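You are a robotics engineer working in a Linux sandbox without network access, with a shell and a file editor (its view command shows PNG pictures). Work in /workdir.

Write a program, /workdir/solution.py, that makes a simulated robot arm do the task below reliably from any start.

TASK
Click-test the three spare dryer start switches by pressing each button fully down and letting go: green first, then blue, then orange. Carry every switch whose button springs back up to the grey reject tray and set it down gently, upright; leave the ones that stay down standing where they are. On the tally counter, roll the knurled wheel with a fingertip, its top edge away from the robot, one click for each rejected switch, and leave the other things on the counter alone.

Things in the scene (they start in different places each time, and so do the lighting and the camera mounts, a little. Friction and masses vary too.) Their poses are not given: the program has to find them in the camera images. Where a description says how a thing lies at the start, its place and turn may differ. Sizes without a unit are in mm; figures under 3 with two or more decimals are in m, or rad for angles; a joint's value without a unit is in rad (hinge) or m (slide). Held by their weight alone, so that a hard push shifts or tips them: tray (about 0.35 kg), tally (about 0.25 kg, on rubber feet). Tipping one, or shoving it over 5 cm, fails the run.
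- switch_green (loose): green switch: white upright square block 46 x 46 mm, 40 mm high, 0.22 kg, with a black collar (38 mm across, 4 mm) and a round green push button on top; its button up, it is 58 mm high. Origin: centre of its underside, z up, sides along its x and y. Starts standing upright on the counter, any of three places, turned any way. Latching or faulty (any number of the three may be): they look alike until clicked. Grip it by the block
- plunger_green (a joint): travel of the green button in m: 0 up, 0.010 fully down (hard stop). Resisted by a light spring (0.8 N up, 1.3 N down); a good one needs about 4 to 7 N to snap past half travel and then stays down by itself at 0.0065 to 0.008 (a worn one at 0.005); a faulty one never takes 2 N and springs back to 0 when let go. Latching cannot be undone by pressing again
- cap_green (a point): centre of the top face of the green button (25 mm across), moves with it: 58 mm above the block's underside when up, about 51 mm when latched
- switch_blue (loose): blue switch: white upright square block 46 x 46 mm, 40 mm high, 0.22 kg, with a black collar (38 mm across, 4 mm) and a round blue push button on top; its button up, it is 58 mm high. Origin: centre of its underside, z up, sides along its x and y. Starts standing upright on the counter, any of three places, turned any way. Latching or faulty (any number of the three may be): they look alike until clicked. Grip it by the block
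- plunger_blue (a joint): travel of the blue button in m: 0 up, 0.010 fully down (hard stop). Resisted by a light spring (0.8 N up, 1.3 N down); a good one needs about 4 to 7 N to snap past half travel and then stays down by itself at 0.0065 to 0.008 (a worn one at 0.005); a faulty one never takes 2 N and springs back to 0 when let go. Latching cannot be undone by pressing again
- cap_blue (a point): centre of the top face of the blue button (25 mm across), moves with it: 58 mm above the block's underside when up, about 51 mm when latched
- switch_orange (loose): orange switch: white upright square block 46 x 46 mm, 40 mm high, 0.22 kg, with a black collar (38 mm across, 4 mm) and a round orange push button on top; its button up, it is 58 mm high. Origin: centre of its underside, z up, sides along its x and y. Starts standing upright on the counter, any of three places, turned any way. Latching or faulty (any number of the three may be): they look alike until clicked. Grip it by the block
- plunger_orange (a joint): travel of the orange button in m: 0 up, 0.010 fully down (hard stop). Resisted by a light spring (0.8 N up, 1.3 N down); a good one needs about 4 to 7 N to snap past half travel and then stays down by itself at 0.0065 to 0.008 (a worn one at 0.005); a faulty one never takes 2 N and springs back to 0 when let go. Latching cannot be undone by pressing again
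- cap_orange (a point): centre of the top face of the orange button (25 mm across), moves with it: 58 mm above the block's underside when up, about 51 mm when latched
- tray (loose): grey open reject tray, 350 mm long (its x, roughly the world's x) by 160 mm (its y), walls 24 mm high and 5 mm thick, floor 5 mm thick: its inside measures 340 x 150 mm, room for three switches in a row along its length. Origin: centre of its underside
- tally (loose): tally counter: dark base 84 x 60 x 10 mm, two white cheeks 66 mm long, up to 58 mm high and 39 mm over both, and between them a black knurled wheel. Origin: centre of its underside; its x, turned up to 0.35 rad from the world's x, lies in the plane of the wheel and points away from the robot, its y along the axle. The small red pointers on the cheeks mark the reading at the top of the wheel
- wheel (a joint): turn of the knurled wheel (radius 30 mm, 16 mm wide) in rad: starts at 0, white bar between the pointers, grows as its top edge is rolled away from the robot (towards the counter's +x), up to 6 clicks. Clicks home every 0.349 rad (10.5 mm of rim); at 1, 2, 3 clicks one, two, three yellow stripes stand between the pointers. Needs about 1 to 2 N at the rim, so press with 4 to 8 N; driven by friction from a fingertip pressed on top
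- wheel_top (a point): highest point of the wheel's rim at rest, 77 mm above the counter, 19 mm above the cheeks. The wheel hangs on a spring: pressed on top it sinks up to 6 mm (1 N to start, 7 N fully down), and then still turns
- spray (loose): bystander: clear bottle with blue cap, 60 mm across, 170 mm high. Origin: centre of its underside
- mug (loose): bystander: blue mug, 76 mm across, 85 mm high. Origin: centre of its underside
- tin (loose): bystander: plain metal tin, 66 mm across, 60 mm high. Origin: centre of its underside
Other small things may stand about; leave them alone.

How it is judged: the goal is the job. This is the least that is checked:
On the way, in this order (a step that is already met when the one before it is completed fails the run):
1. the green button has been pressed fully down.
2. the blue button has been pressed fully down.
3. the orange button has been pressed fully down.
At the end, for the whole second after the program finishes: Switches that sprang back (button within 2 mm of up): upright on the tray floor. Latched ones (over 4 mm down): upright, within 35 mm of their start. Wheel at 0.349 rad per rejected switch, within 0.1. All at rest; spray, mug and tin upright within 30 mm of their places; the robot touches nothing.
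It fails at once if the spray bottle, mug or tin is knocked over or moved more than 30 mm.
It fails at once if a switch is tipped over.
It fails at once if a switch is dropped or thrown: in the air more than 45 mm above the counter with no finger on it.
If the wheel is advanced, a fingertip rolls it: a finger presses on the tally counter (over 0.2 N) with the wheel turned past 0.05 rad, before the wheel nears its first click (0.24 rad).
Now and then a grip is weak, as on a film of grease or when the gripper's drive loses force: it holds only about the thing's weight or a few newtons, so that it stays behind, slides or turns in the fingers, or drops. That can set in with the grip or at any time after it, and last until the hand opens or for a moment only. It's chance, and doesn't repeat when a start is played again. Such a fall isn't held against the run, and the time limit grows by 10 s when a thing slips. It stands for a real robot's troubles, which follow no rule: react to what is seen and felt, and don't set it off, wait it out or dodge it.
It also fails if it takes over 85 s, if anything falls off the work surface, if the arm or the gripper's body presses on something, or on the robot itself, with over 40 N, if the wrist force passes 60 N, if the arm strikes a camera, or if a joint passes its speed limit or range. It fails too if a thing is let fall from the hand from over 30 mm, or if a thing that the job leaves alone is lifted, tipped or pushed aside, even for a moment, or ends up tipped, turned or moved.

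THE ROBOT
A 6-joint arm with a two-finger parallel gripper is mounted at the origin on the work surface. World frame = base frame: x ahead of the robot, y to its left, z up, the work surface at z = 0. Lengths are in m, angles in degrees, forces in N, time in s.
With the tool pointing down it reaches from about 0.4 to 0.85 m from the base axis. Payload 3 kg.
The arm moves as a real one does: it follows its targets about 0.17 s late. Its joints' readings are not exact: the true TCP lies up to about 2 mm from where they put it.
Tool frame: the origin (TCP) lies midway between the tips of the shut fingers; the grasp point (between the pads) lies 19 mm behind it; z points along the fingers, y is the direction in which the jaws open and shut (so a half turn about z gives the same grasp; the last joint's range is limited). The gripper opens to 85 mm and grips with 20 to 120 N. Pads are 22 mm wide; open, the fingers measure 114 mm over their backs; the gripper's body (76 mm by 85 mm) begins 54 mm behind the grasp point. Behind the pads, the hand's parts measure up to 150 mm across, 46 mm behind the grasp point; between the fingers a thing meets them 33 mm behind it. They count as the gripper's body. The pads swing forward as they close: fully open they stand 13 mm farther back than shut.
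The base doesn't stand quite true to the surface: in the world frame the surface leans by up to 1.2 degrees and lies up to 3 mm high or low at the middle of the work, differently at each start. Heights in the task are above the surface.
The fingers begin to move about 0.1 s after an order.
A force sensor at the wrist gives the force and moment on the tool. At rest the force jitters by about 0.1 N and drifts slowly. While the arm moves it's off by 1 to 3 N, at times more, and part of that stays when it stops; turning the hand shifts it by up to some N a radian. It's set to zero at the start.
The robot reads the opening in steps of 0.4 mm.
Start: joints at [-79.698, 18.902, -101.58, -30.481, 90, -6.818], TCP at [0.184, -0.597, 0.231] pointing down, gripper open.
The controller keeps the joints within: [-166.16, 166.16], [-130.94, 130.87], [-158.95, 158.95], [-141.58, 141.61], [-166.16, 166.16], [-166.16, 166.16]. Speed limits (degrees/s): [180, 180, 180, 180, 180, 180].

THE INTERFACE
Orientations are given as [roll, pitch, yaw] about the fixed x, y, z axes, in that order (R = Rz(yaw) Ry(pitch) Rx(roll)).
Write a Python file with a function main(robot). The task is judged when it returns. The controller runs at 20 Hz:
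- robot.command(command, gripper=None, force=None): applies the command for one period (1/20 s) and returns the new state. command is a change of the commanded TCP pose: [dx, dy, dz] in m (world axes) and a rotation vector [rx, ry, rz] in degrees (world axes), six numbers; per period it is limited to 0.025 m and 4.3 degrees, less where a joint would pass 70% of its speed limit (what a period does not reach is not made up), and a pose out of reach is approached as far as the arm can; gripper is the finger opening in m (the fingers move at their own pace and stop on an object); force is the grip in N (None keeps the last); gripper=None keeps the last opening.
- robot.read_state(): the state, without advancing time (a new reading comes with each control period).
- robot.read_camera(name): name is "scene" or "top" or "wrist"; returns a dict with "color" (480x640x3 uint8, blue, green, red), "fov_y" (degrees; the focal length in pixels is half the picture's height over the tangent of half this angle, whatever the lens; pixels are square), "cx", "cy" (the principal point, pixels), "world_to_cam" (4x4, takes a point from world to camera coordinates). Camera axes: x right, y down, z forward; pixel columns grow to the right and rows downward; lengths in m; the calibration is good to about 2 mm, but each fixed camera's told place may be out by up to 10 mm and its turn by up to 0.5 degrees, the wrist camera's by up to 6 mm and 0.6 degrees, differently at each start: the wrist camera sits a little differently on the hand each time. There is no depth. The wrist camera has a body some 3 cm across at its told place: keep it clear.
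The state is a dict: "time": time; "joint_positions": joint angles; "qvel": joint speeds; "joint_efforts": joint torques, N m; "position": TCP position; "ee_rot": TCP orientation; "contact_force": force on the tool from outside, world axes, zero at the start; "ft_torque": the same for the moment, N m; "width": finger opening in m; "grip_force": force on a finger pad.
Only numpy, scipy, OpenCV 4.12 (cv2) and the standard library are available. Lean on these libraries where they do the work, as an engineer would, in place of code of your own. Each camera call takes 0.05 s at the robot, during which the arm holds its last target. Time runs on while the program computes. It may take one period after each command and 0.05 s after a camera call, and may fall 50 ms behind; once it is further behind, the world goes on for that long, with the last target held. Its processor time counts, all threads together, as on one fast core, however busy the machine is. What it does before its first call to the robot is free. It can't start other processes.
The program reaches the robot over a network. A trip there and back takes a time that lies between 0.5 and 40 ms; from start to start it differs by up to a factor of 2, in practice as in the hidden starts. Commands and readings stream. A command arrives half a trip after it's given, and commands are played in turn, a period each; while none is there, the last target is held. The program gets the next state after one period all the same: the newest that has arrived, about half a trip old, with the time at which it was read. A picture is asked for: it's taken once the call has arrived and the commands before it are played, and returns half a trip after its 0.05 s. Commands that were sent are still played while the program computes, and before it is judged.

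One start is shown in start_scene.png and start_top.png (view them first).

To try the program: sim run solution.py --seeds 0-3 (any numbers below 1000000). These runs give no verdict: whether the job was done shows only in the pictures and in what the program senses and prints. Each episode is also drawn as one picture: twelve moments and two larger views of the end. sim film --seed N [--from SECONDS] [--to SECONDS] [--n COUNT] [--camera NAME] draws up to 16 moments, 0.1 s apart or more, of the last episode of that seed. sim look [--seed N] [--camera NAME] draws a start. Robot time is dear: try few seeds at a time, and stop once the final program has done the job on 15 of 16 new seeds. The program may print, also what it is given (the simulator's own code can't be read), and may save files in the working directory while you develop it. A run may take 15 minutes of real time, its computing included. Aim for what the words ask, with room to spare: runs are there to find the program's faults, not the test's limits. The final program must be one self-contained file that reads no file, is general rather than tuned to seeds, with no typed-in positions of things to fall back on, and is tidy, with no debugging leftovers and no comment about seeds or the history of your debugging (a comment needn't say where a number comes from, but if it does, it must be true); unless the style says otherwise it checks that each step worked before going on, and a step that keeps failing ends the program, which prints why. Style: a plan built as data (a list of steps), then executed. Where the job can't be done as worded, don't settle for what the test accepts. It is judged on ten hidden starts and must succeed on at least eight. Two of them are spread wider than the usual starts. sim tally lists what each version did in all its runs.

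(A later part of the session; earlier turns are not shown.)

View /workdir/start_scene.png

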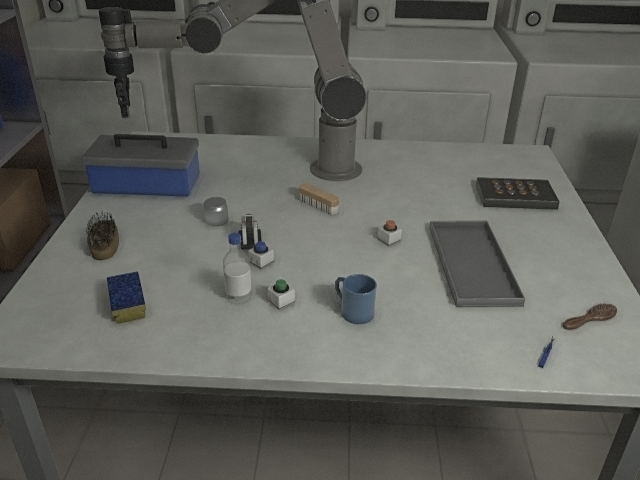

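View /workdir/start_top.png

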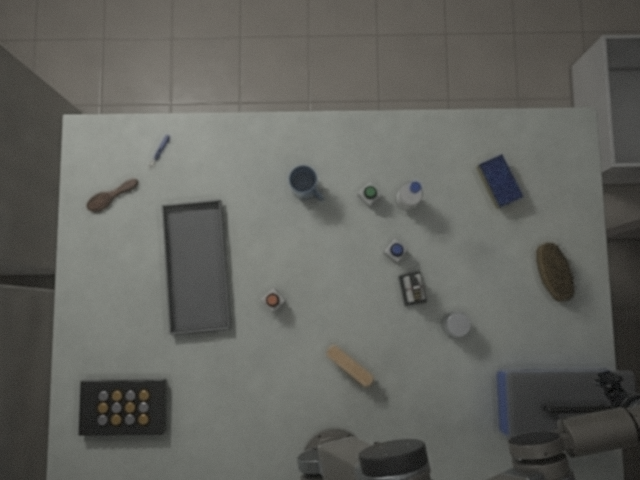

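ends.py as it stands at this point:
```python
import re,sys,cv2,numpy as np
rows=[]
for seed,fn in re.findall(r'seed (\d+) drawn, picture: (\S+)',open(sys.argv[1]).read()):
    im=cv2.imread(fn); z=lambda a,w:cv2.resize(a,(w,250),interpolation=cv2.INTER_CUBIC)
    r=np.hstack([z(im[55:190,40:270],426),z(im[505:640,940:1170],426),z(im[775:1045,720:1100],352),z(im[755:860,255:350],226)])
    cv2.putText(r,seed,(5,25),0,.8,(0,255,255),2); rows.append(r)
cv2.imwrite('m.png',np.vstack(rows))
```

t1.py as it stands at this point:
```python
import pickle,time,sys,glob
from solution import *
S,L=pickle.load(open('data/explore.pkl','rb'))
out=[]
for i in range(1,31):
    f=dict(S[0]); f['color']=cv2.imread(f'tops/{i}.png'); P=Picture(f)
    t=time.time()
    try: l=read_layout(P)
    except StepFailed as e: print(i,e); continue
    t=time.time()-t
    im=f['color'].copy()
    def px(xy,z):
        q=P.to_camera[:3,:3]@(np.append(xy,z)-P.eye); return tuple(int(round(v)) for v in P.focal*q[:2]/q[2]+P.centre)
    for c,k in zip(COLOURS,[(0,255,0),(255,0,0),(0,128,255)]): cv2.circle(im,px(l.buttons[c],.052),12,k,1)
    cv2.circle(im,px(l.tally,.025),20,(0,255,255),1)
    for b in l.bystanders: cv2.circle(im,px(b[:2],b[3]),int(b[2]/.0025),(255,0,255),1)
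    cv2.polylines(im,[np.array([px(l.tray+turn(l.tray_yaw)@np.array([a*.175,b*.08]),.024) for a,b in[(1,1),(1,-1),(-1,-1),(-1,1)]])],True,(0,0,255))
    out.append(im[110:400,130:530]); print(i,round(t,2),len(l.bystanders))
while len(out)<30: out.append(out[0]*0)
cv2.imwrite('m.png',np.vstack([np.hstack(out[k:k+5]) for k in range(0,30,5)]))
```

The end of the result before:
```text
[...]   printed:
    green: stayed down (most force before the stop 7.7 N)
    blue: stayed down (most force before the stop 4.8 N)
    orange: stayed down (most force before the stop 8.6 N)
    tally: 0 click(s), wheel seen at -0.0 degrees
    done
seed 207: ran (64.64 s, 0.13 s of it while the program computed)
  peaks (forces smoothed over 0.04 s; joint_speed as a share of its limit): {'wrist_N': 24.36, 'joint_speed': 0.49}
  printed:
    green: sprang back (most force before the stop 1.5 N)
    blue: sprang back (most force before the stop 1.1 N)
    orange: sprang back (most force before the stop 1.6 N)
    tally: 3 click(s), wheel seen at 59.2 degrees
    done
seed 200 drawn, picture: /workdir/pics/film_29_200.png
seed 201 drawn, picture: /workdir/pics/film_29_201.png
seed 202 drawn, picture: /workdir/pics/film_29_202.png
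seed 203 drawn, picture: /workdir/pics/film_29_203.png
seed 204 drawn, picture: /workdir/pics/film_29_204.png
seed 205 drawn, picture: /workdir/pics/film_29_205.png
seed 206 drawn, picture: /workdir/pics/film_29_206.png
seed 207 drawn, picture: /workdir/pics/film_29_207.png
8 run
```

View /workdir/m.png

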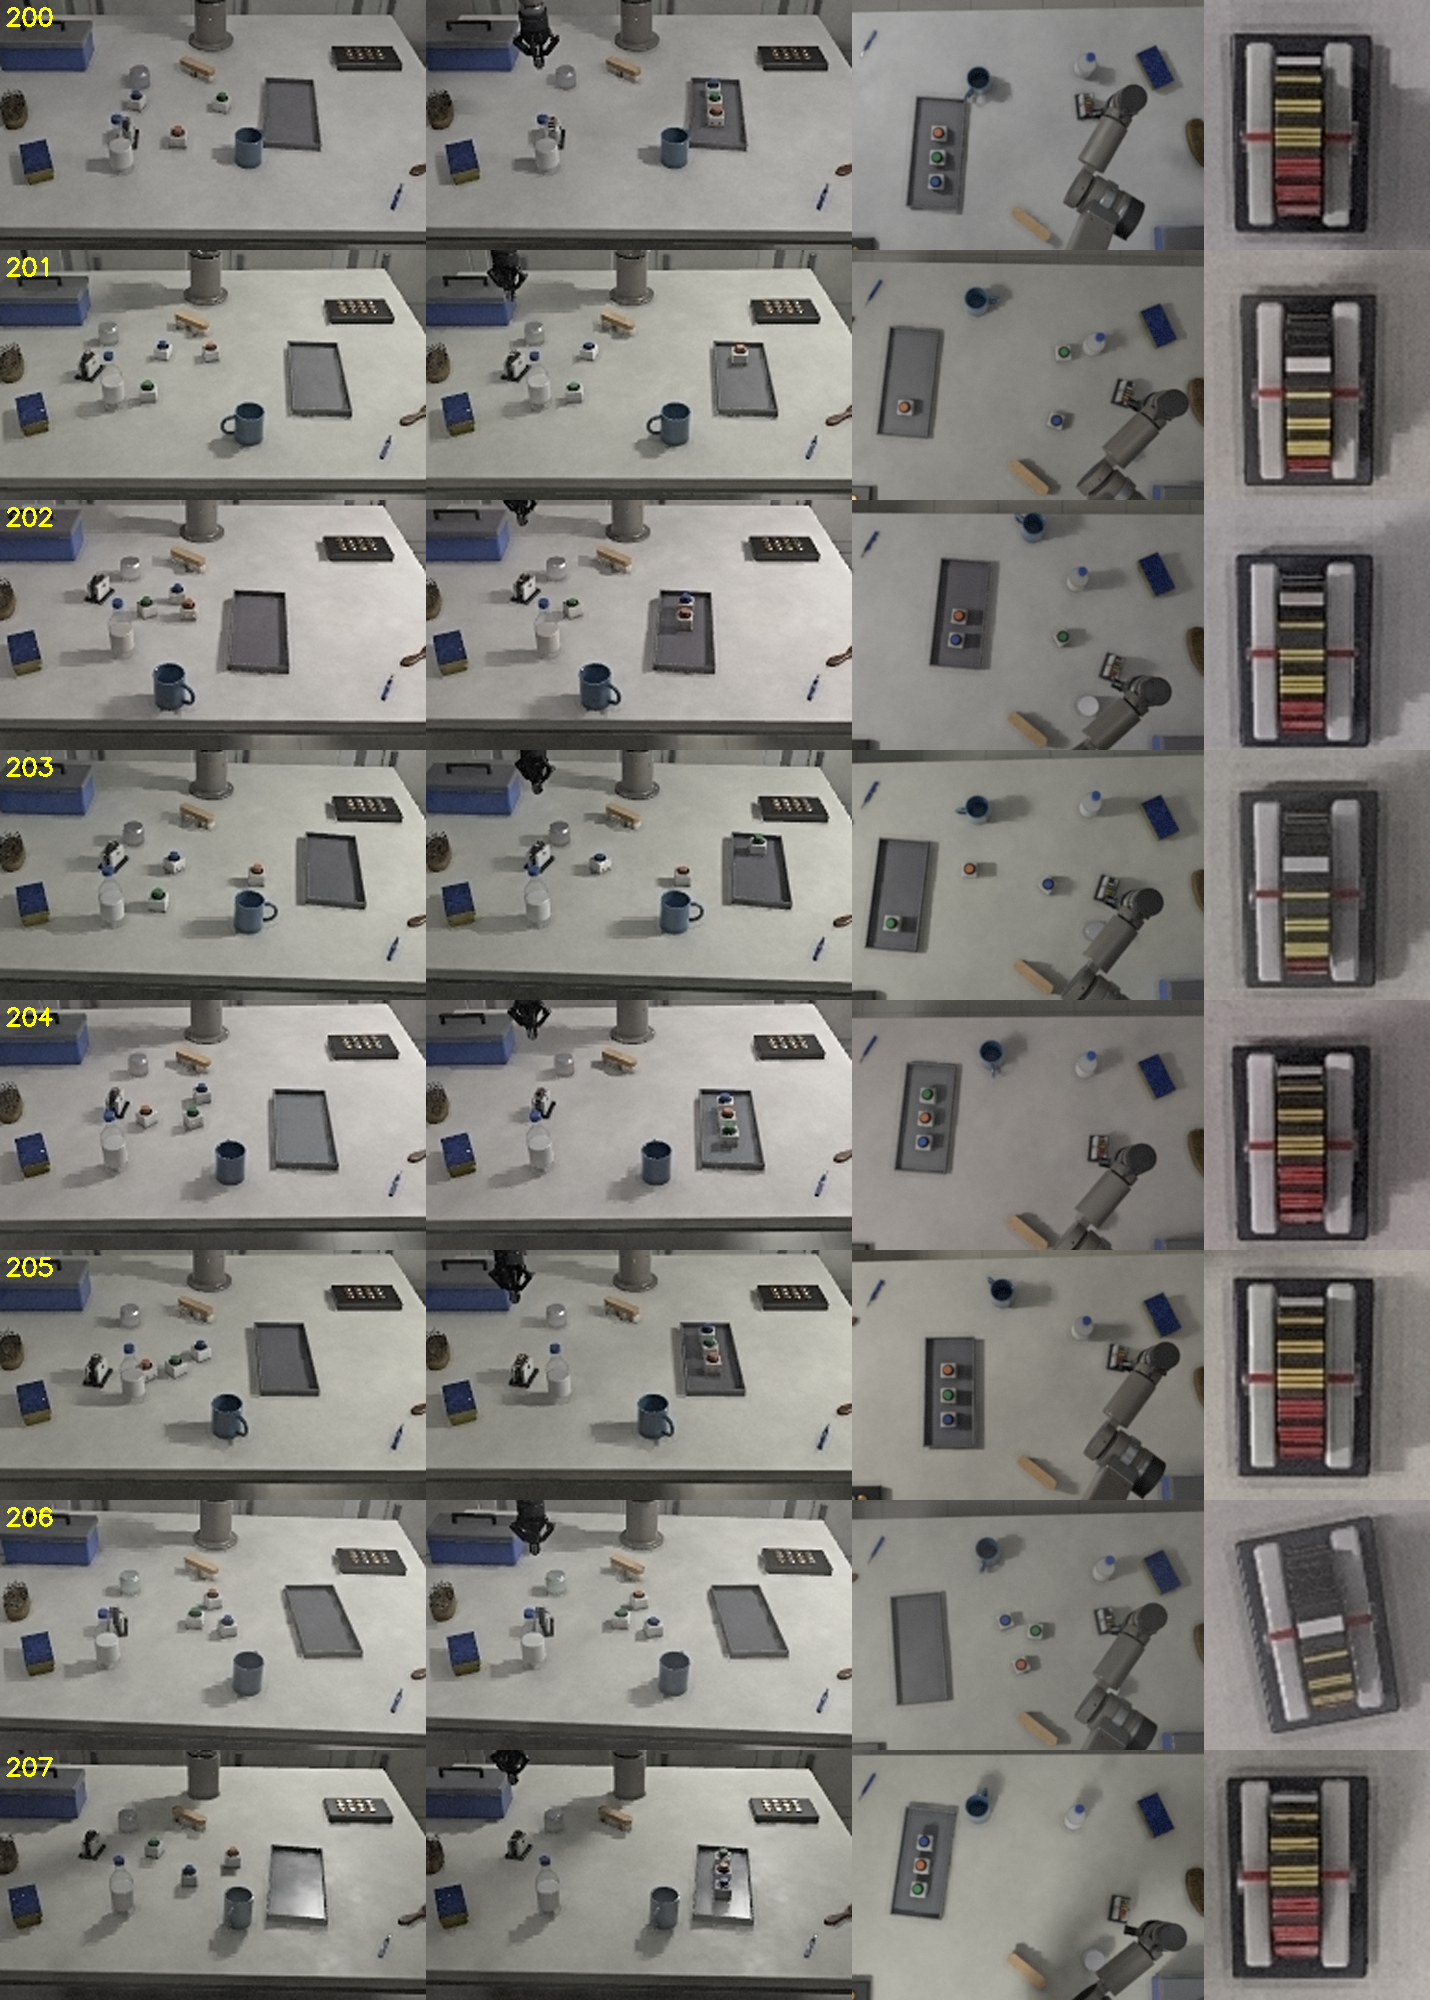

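```bash
cd /workdir; for s in $(seq 31 90); do f=$(sim look --seed $s --camera top | awk '{print $2}'); mv $f tops/$s.png; done
sed -e 's/range(1,31)/range(31,91)/; s/out.append(im\[110:400,130:530\]).*/out.append(cv2.resize(im[110:400,130:530],(320,232),interpolation=cv2.INTER_AREA))/; s/len(out)<30/len(out)<60/; s/k:k+5\]) for k in range(0,30,5)/k:k+6]) for k in range(0,60,6)/' t1.py > t8.py; python3 t8.py
python3 - <<'E'
import pickle,solution as S,cv2,numpy as np,builtins
F=pickle.load(open('data/explore.pkl','rb'))[0][0]; o=[]
def mx(*a,**k):
    r=builtins.max(*a,**k)
    if k: o.append(round(float(r[1]),2))
    return r
S.max=mx
for i in range(1,91): S.read_layout(S.Picture(dict(F,color=cv2.imread(f'tops/{i}.png'))))
print(sorted(o))
E
```

View /workdir/m.png

```text
[0.22, 0.22, 0.23, 0.23, 0.23, 0.23, 0.24, 0.24, 0.24, 0.24, 0.24, 0.26, 0.26, 0.26, 0.26, 0.26, 0.26, 0.26, 0.27, 0.27, 0.27, 0.27, 0.27, 0.27, 0.27, 0.27, 0.27, 0.27, 0.27, 0.27, 0.27, 0.27, 0.28, 0.28, 0.28, 0.28, 0.28, 0.28, 0.28, 0.28, 0.28, 0.28, 0.28, 0.28, 0.28, 0.28, 0.28, 0.28, 0.28, 0.28, 0.28, 0.29, 0.29, 0.29, 0.29, 0.29, 0.29, 0.29, 0.29, 0.29, 0.29, 0.29, 0.29, 0.29, 0.29, 0.29, 0.29, 0.3, 0.3, 0.3, 0.3, 0.3, 0.3, 0.3, 0.31, 0.31, 0.31, 0.31, 0.31, 0.31, 0.31, 0.31, 0.31, 0.31, 0.31, 0.32, 0.32, 0.32, 0.33, 0.34]
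```

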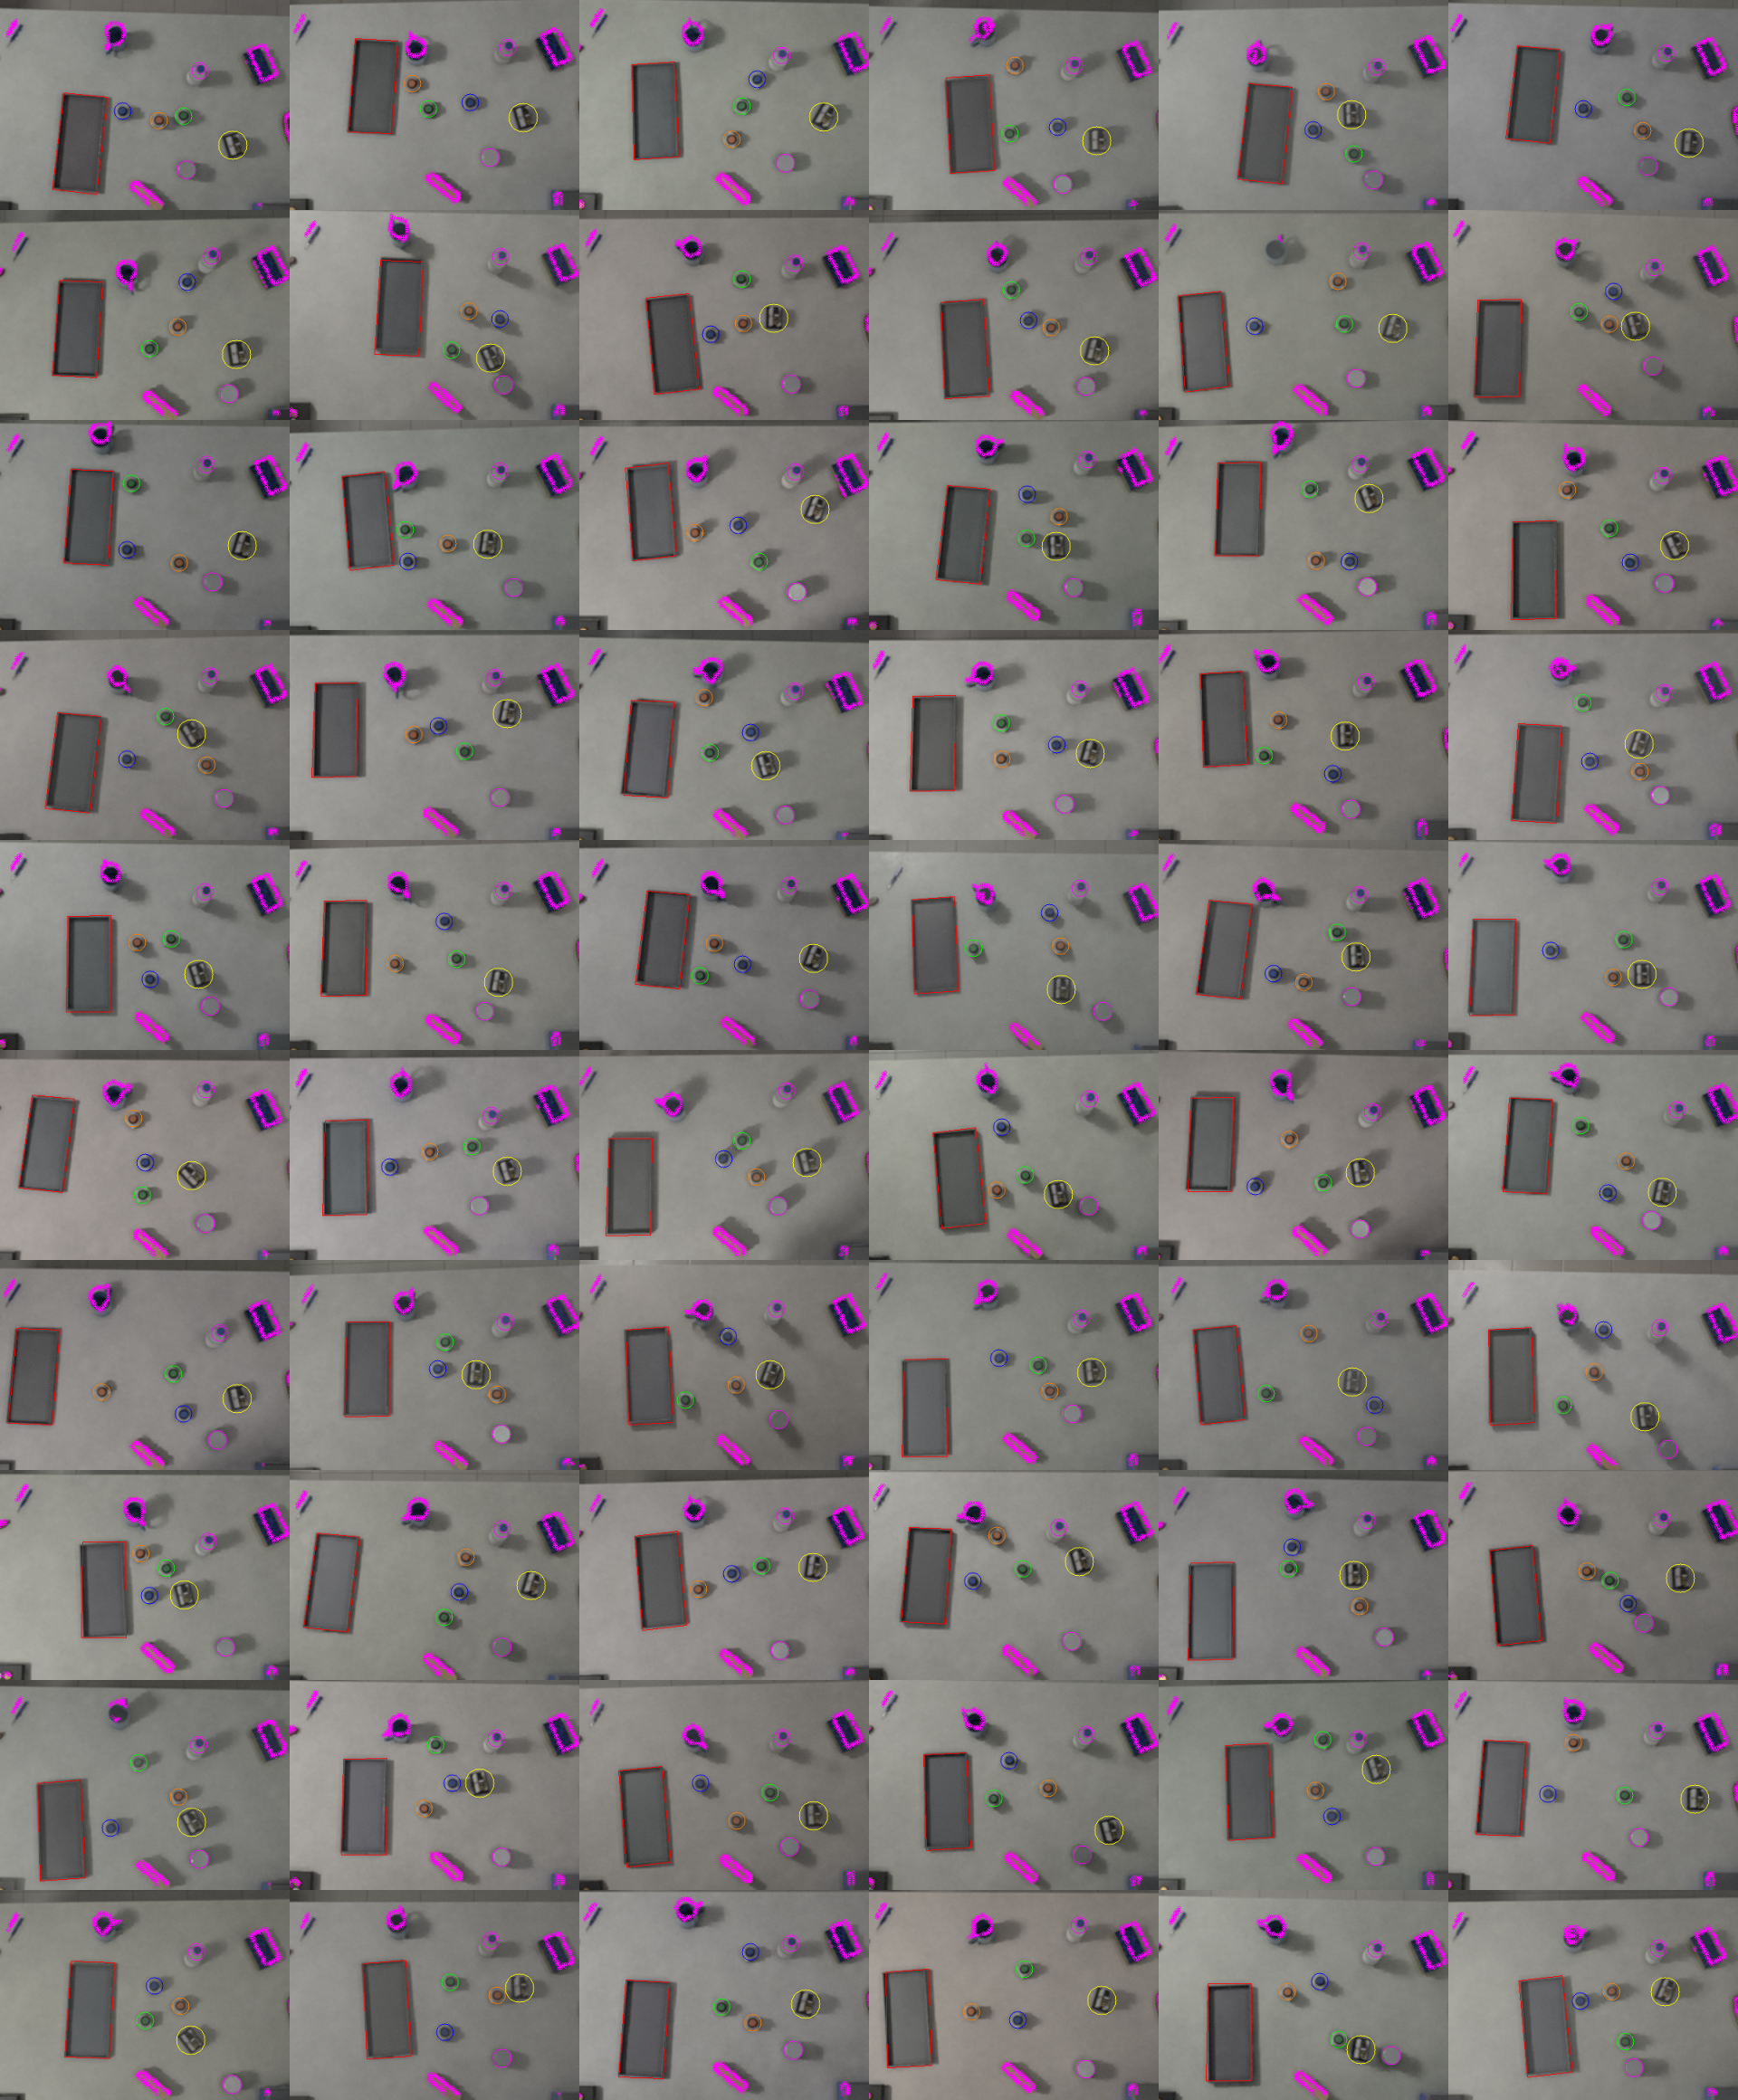

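```bash
cd /workdir; sim run solution.py --seeds 208-215 > f2.txt; grep -v "picture\|printed" f2.txt; python3 ends.py f2.txt; sim tally | tail -8
```

View /workdir/m.png

```text
seed 208: ran (69.41 s, 0.14 s of it while the program computed)
  peaks (forces smoothed over 0.04 s; joint_speed as a share of its limit): {'wrist_N': 23.26, 'joint_speed': 0.47}
    green: sprang back (most force before the stop 1.5 N)
    blue: sprang back (most force before the stop 1.5 N)
    orange: sprang back (most force before the stop 1.4 N)
    tally: 3 click(s), wheel seen at 60.0 degrees
    done
seed 209: ran (53.5 s, 0.12 s of it while the program computed)
  peaks (forces smoothed over 0.04 s; joint_speed as a share of its limit): {'wrist_N': 23.11, 'joint_speed': 0.48}
    green: sprang back (most force before the stop 1.0 N)
    blue: stayed down (most force before the stop 9.4 N)
    orange: sprang back (most force before the stop 1.8 N)
    tally: 2 click(s), wheel seen at 39.8 degrees
    done
seed 210: ran (24.22 s, 0.14 s of it while the program computed)
  peaks (forces smoothed over 0.04 s; joint_speed as a share of its limit): {'wrist_N': 24.2, 'joint_speed': 0.44}
    green: stayed down (most force before the stop 8.4 N)
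    blue: stayed down (most force before the stop 7.8 N)
    orange: stayed down (most force before the stop 5.3 N)
    tally: 0 click(s), wheel seen at 0.2 degrees
    done
seed 211: ran (53.33 s, 0.13 s of it while the program computed)
  peaks (forces smoothed over 0.04 s; joint_speed as a share of its limit): {'wrist_N': 24.84, 'joint_speed': 0.56}
    green: sprang back (most force before the stop 1.3 N)
    blue: sprang back (most force before the stop 1.3 N)
    orange: stayed down (most force before the stop 9.2 N)
    tally: 2 click(s), wheel seen at 39.5 degrees
    done
seed 212: ran (38.97 s, 0.12 s of it while the program computed)
  peaks (forces smoothed over 0.04 s; joint_speed as a share of its limit): {'wrist_N': 25.31, 'joint_speed': 0.44}
    green: sprang back (most force before the stop 1.3 N)
    blue: stayed down (most force before the stop 8.8 N)
    orange: stayed down (most force before the stop 11.1 N)
    tally: 1 click(s), wheel seen at 19.5 degrees
    done
seed 213: ran (66.78 s, 0.12 s of it while the program computed)
  peaks (forces smoothed over 0.04 s; joint_speed as a share of its limit): {'wrist_N': 25.36, 'joint_speed': 0.68}
    green: sprang back (most force before the stop 1.4 N)
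    blue: sprang back (most force before the stop 1.4 N)
    orange: sprang back (most force before the stop 1.3 N)
    tally: 3 click(s), wheel seen at 59.8 degrees
    done
seed 214: ran (38.78 s, 0.13 s of it while the program computed)
  peaks (forces smoothed over 0.04 s; joint_speed as a share of its limit): {'wrist_N': 24.35, 'joint_speed': 0.46}
    green: stayed down (most force before the stop 9.4 N)
    blue: sprang back (most force before the stop 1.4 N)
    orange: stayed down (most force before the stop 6.8 N)
    tally: 1 click(s), wheel seen at 19.0 degrees
    done
seed 215: ran (38.82 s, 0.12 s of it while the program computed)
  peaks (forces smoothed over 0.04 s; joint_speed as a share of its limit): {'wrist_N': 26.55, 'joint_speed': 0.49}
    green: stayed down (most force before the stop 6.7 N)
    blue: stayed down (most force before the stop 7.1 N)
    orange: sprang back (most force before the stop 1.7 N)
    tally: 1 click(s), wheel seen at 19.5 degrees
    done
8 run
version 4, dev.py: 1 runs, on seeds 0; peak wrist force 27 N, highest fall 0 mm, largest shift of a thing to be left alone 0 mm
version 5, exp.py: 2 runs, on seeds 2,6; peak wrist force 5 N, highest fall 0 mm, largest shift of a thing to be left alone 0 mm
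version 6, dev.py: 3 runs, on seeds 1-3; peak wrist force 29 N, highest fall 0 mm, largest shift of a thing to be left alone 0 mm
version 7, dev.py: 2 runs, on seeds 1,6; peak wrist force 26 N, highest fall 0 mm, largest shift of a thing to be left alone 0 mm
version 8, dev.py: 6 runs, on seeds 100-105; peak wrist force 32 N, highest fall 0 mm, largest shift of a thing to be left alone 0 mm
version 9, exp.py: 1 runs, on seeds 105; peak wrist force 22 N, highest fall 37 mm, largest shift of a thing to be left alone 0 mm
version 10, exp.py: 3 runs, on seeds 15,20,29; peak wrist force 27 N, highest fall 0 mm, largest shift of a thing to be left alone 0 mm
version 11, solution.py as it stands: 16 runs, on seeds 200-215; peak wrist force 27 N, highest fall 0 mm, largest shift of a thing to be left alone 0 mm
```

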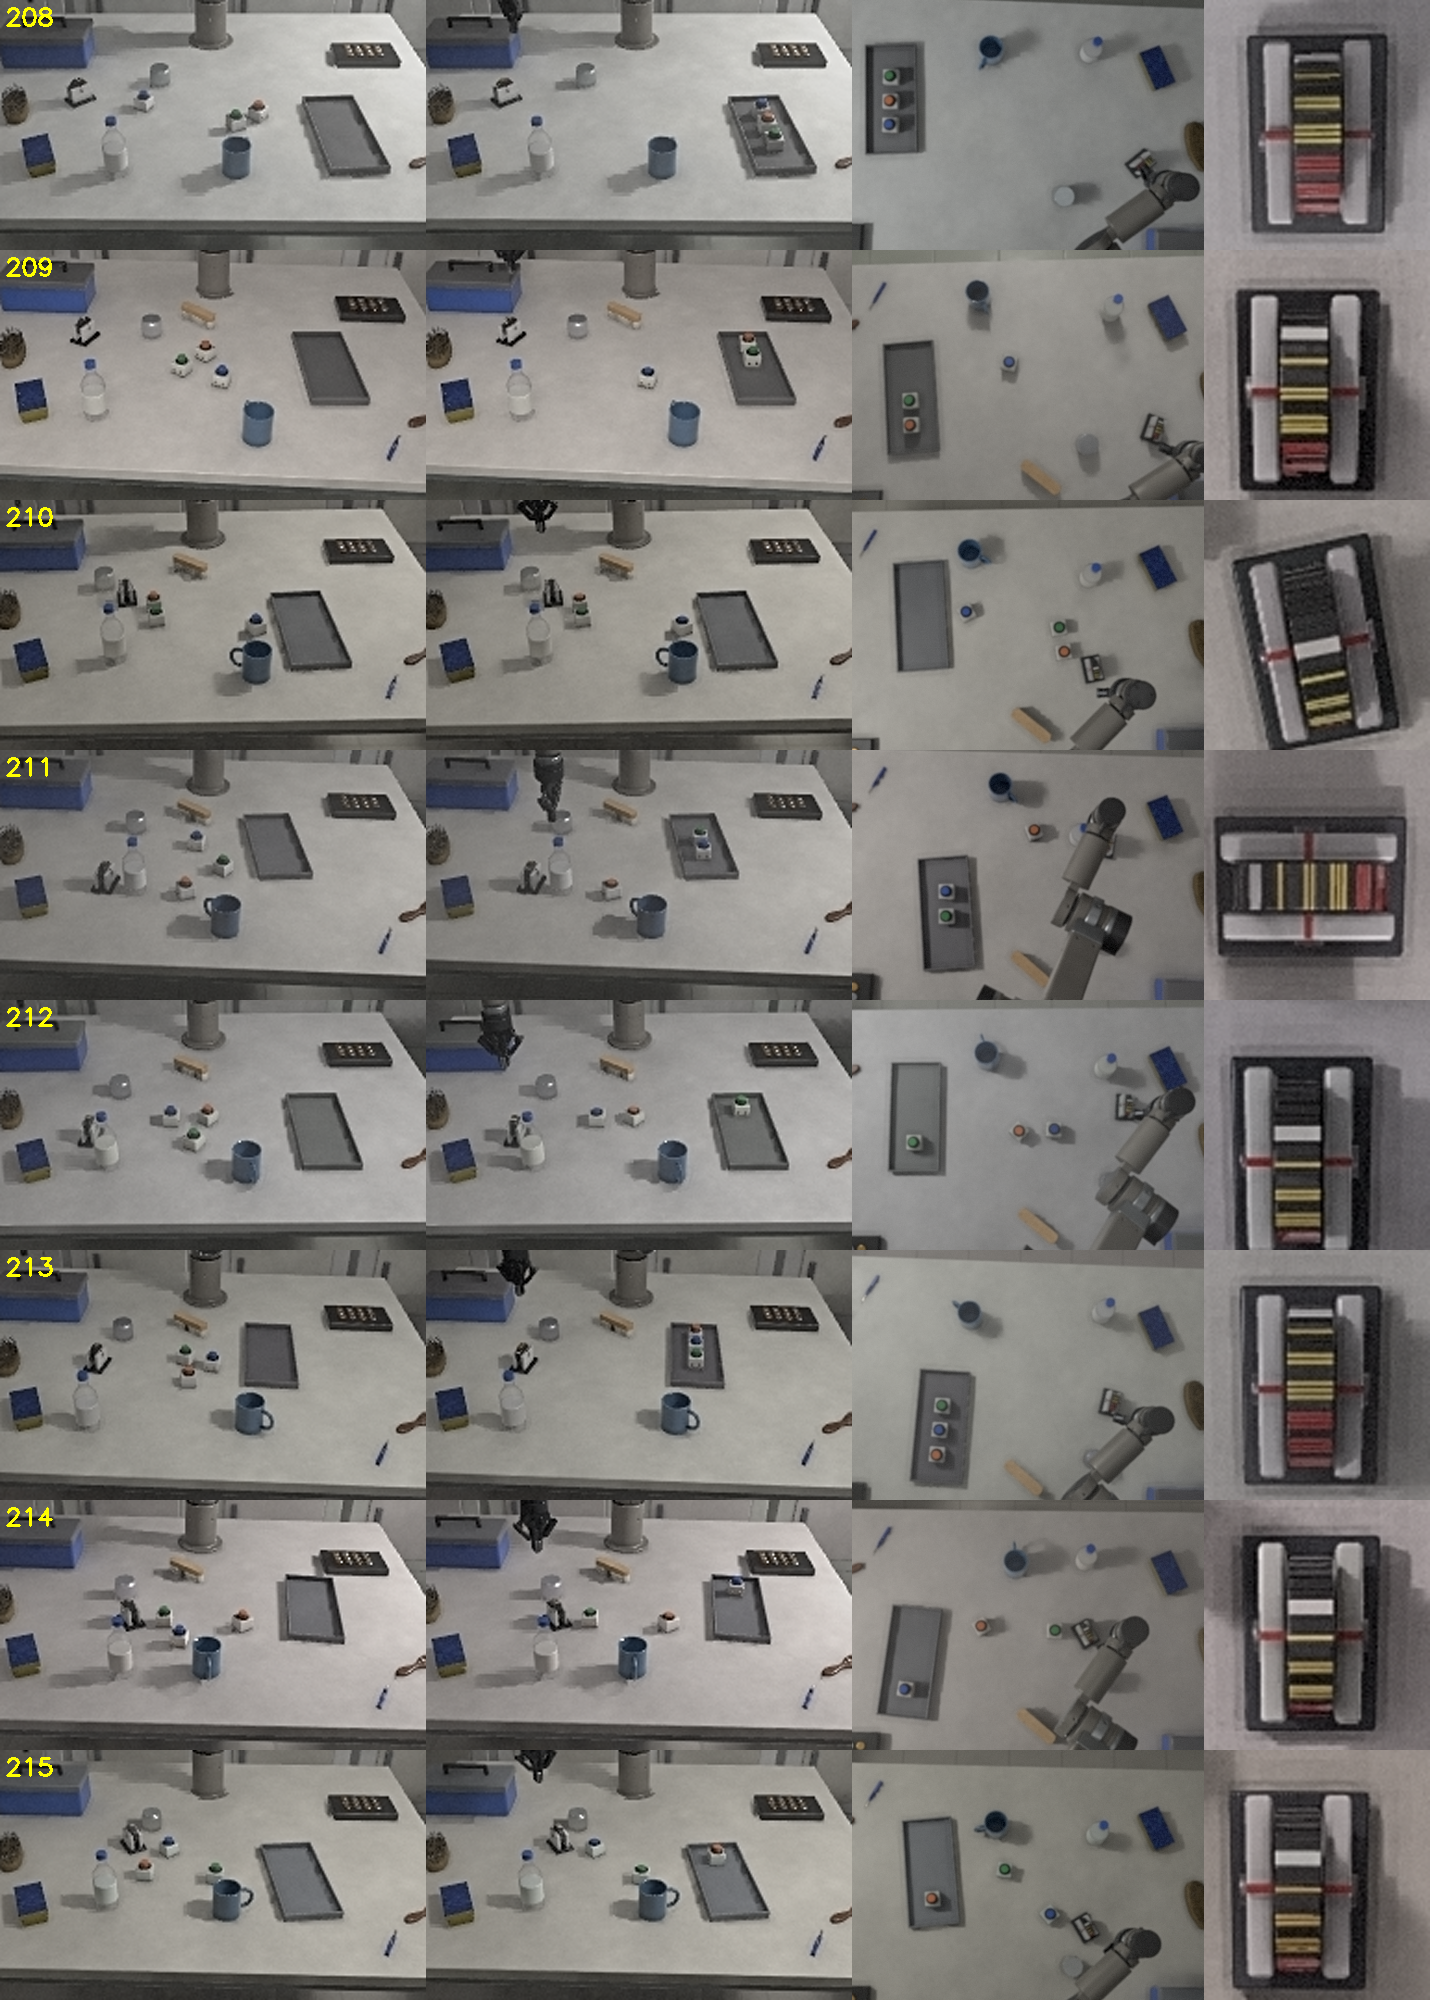

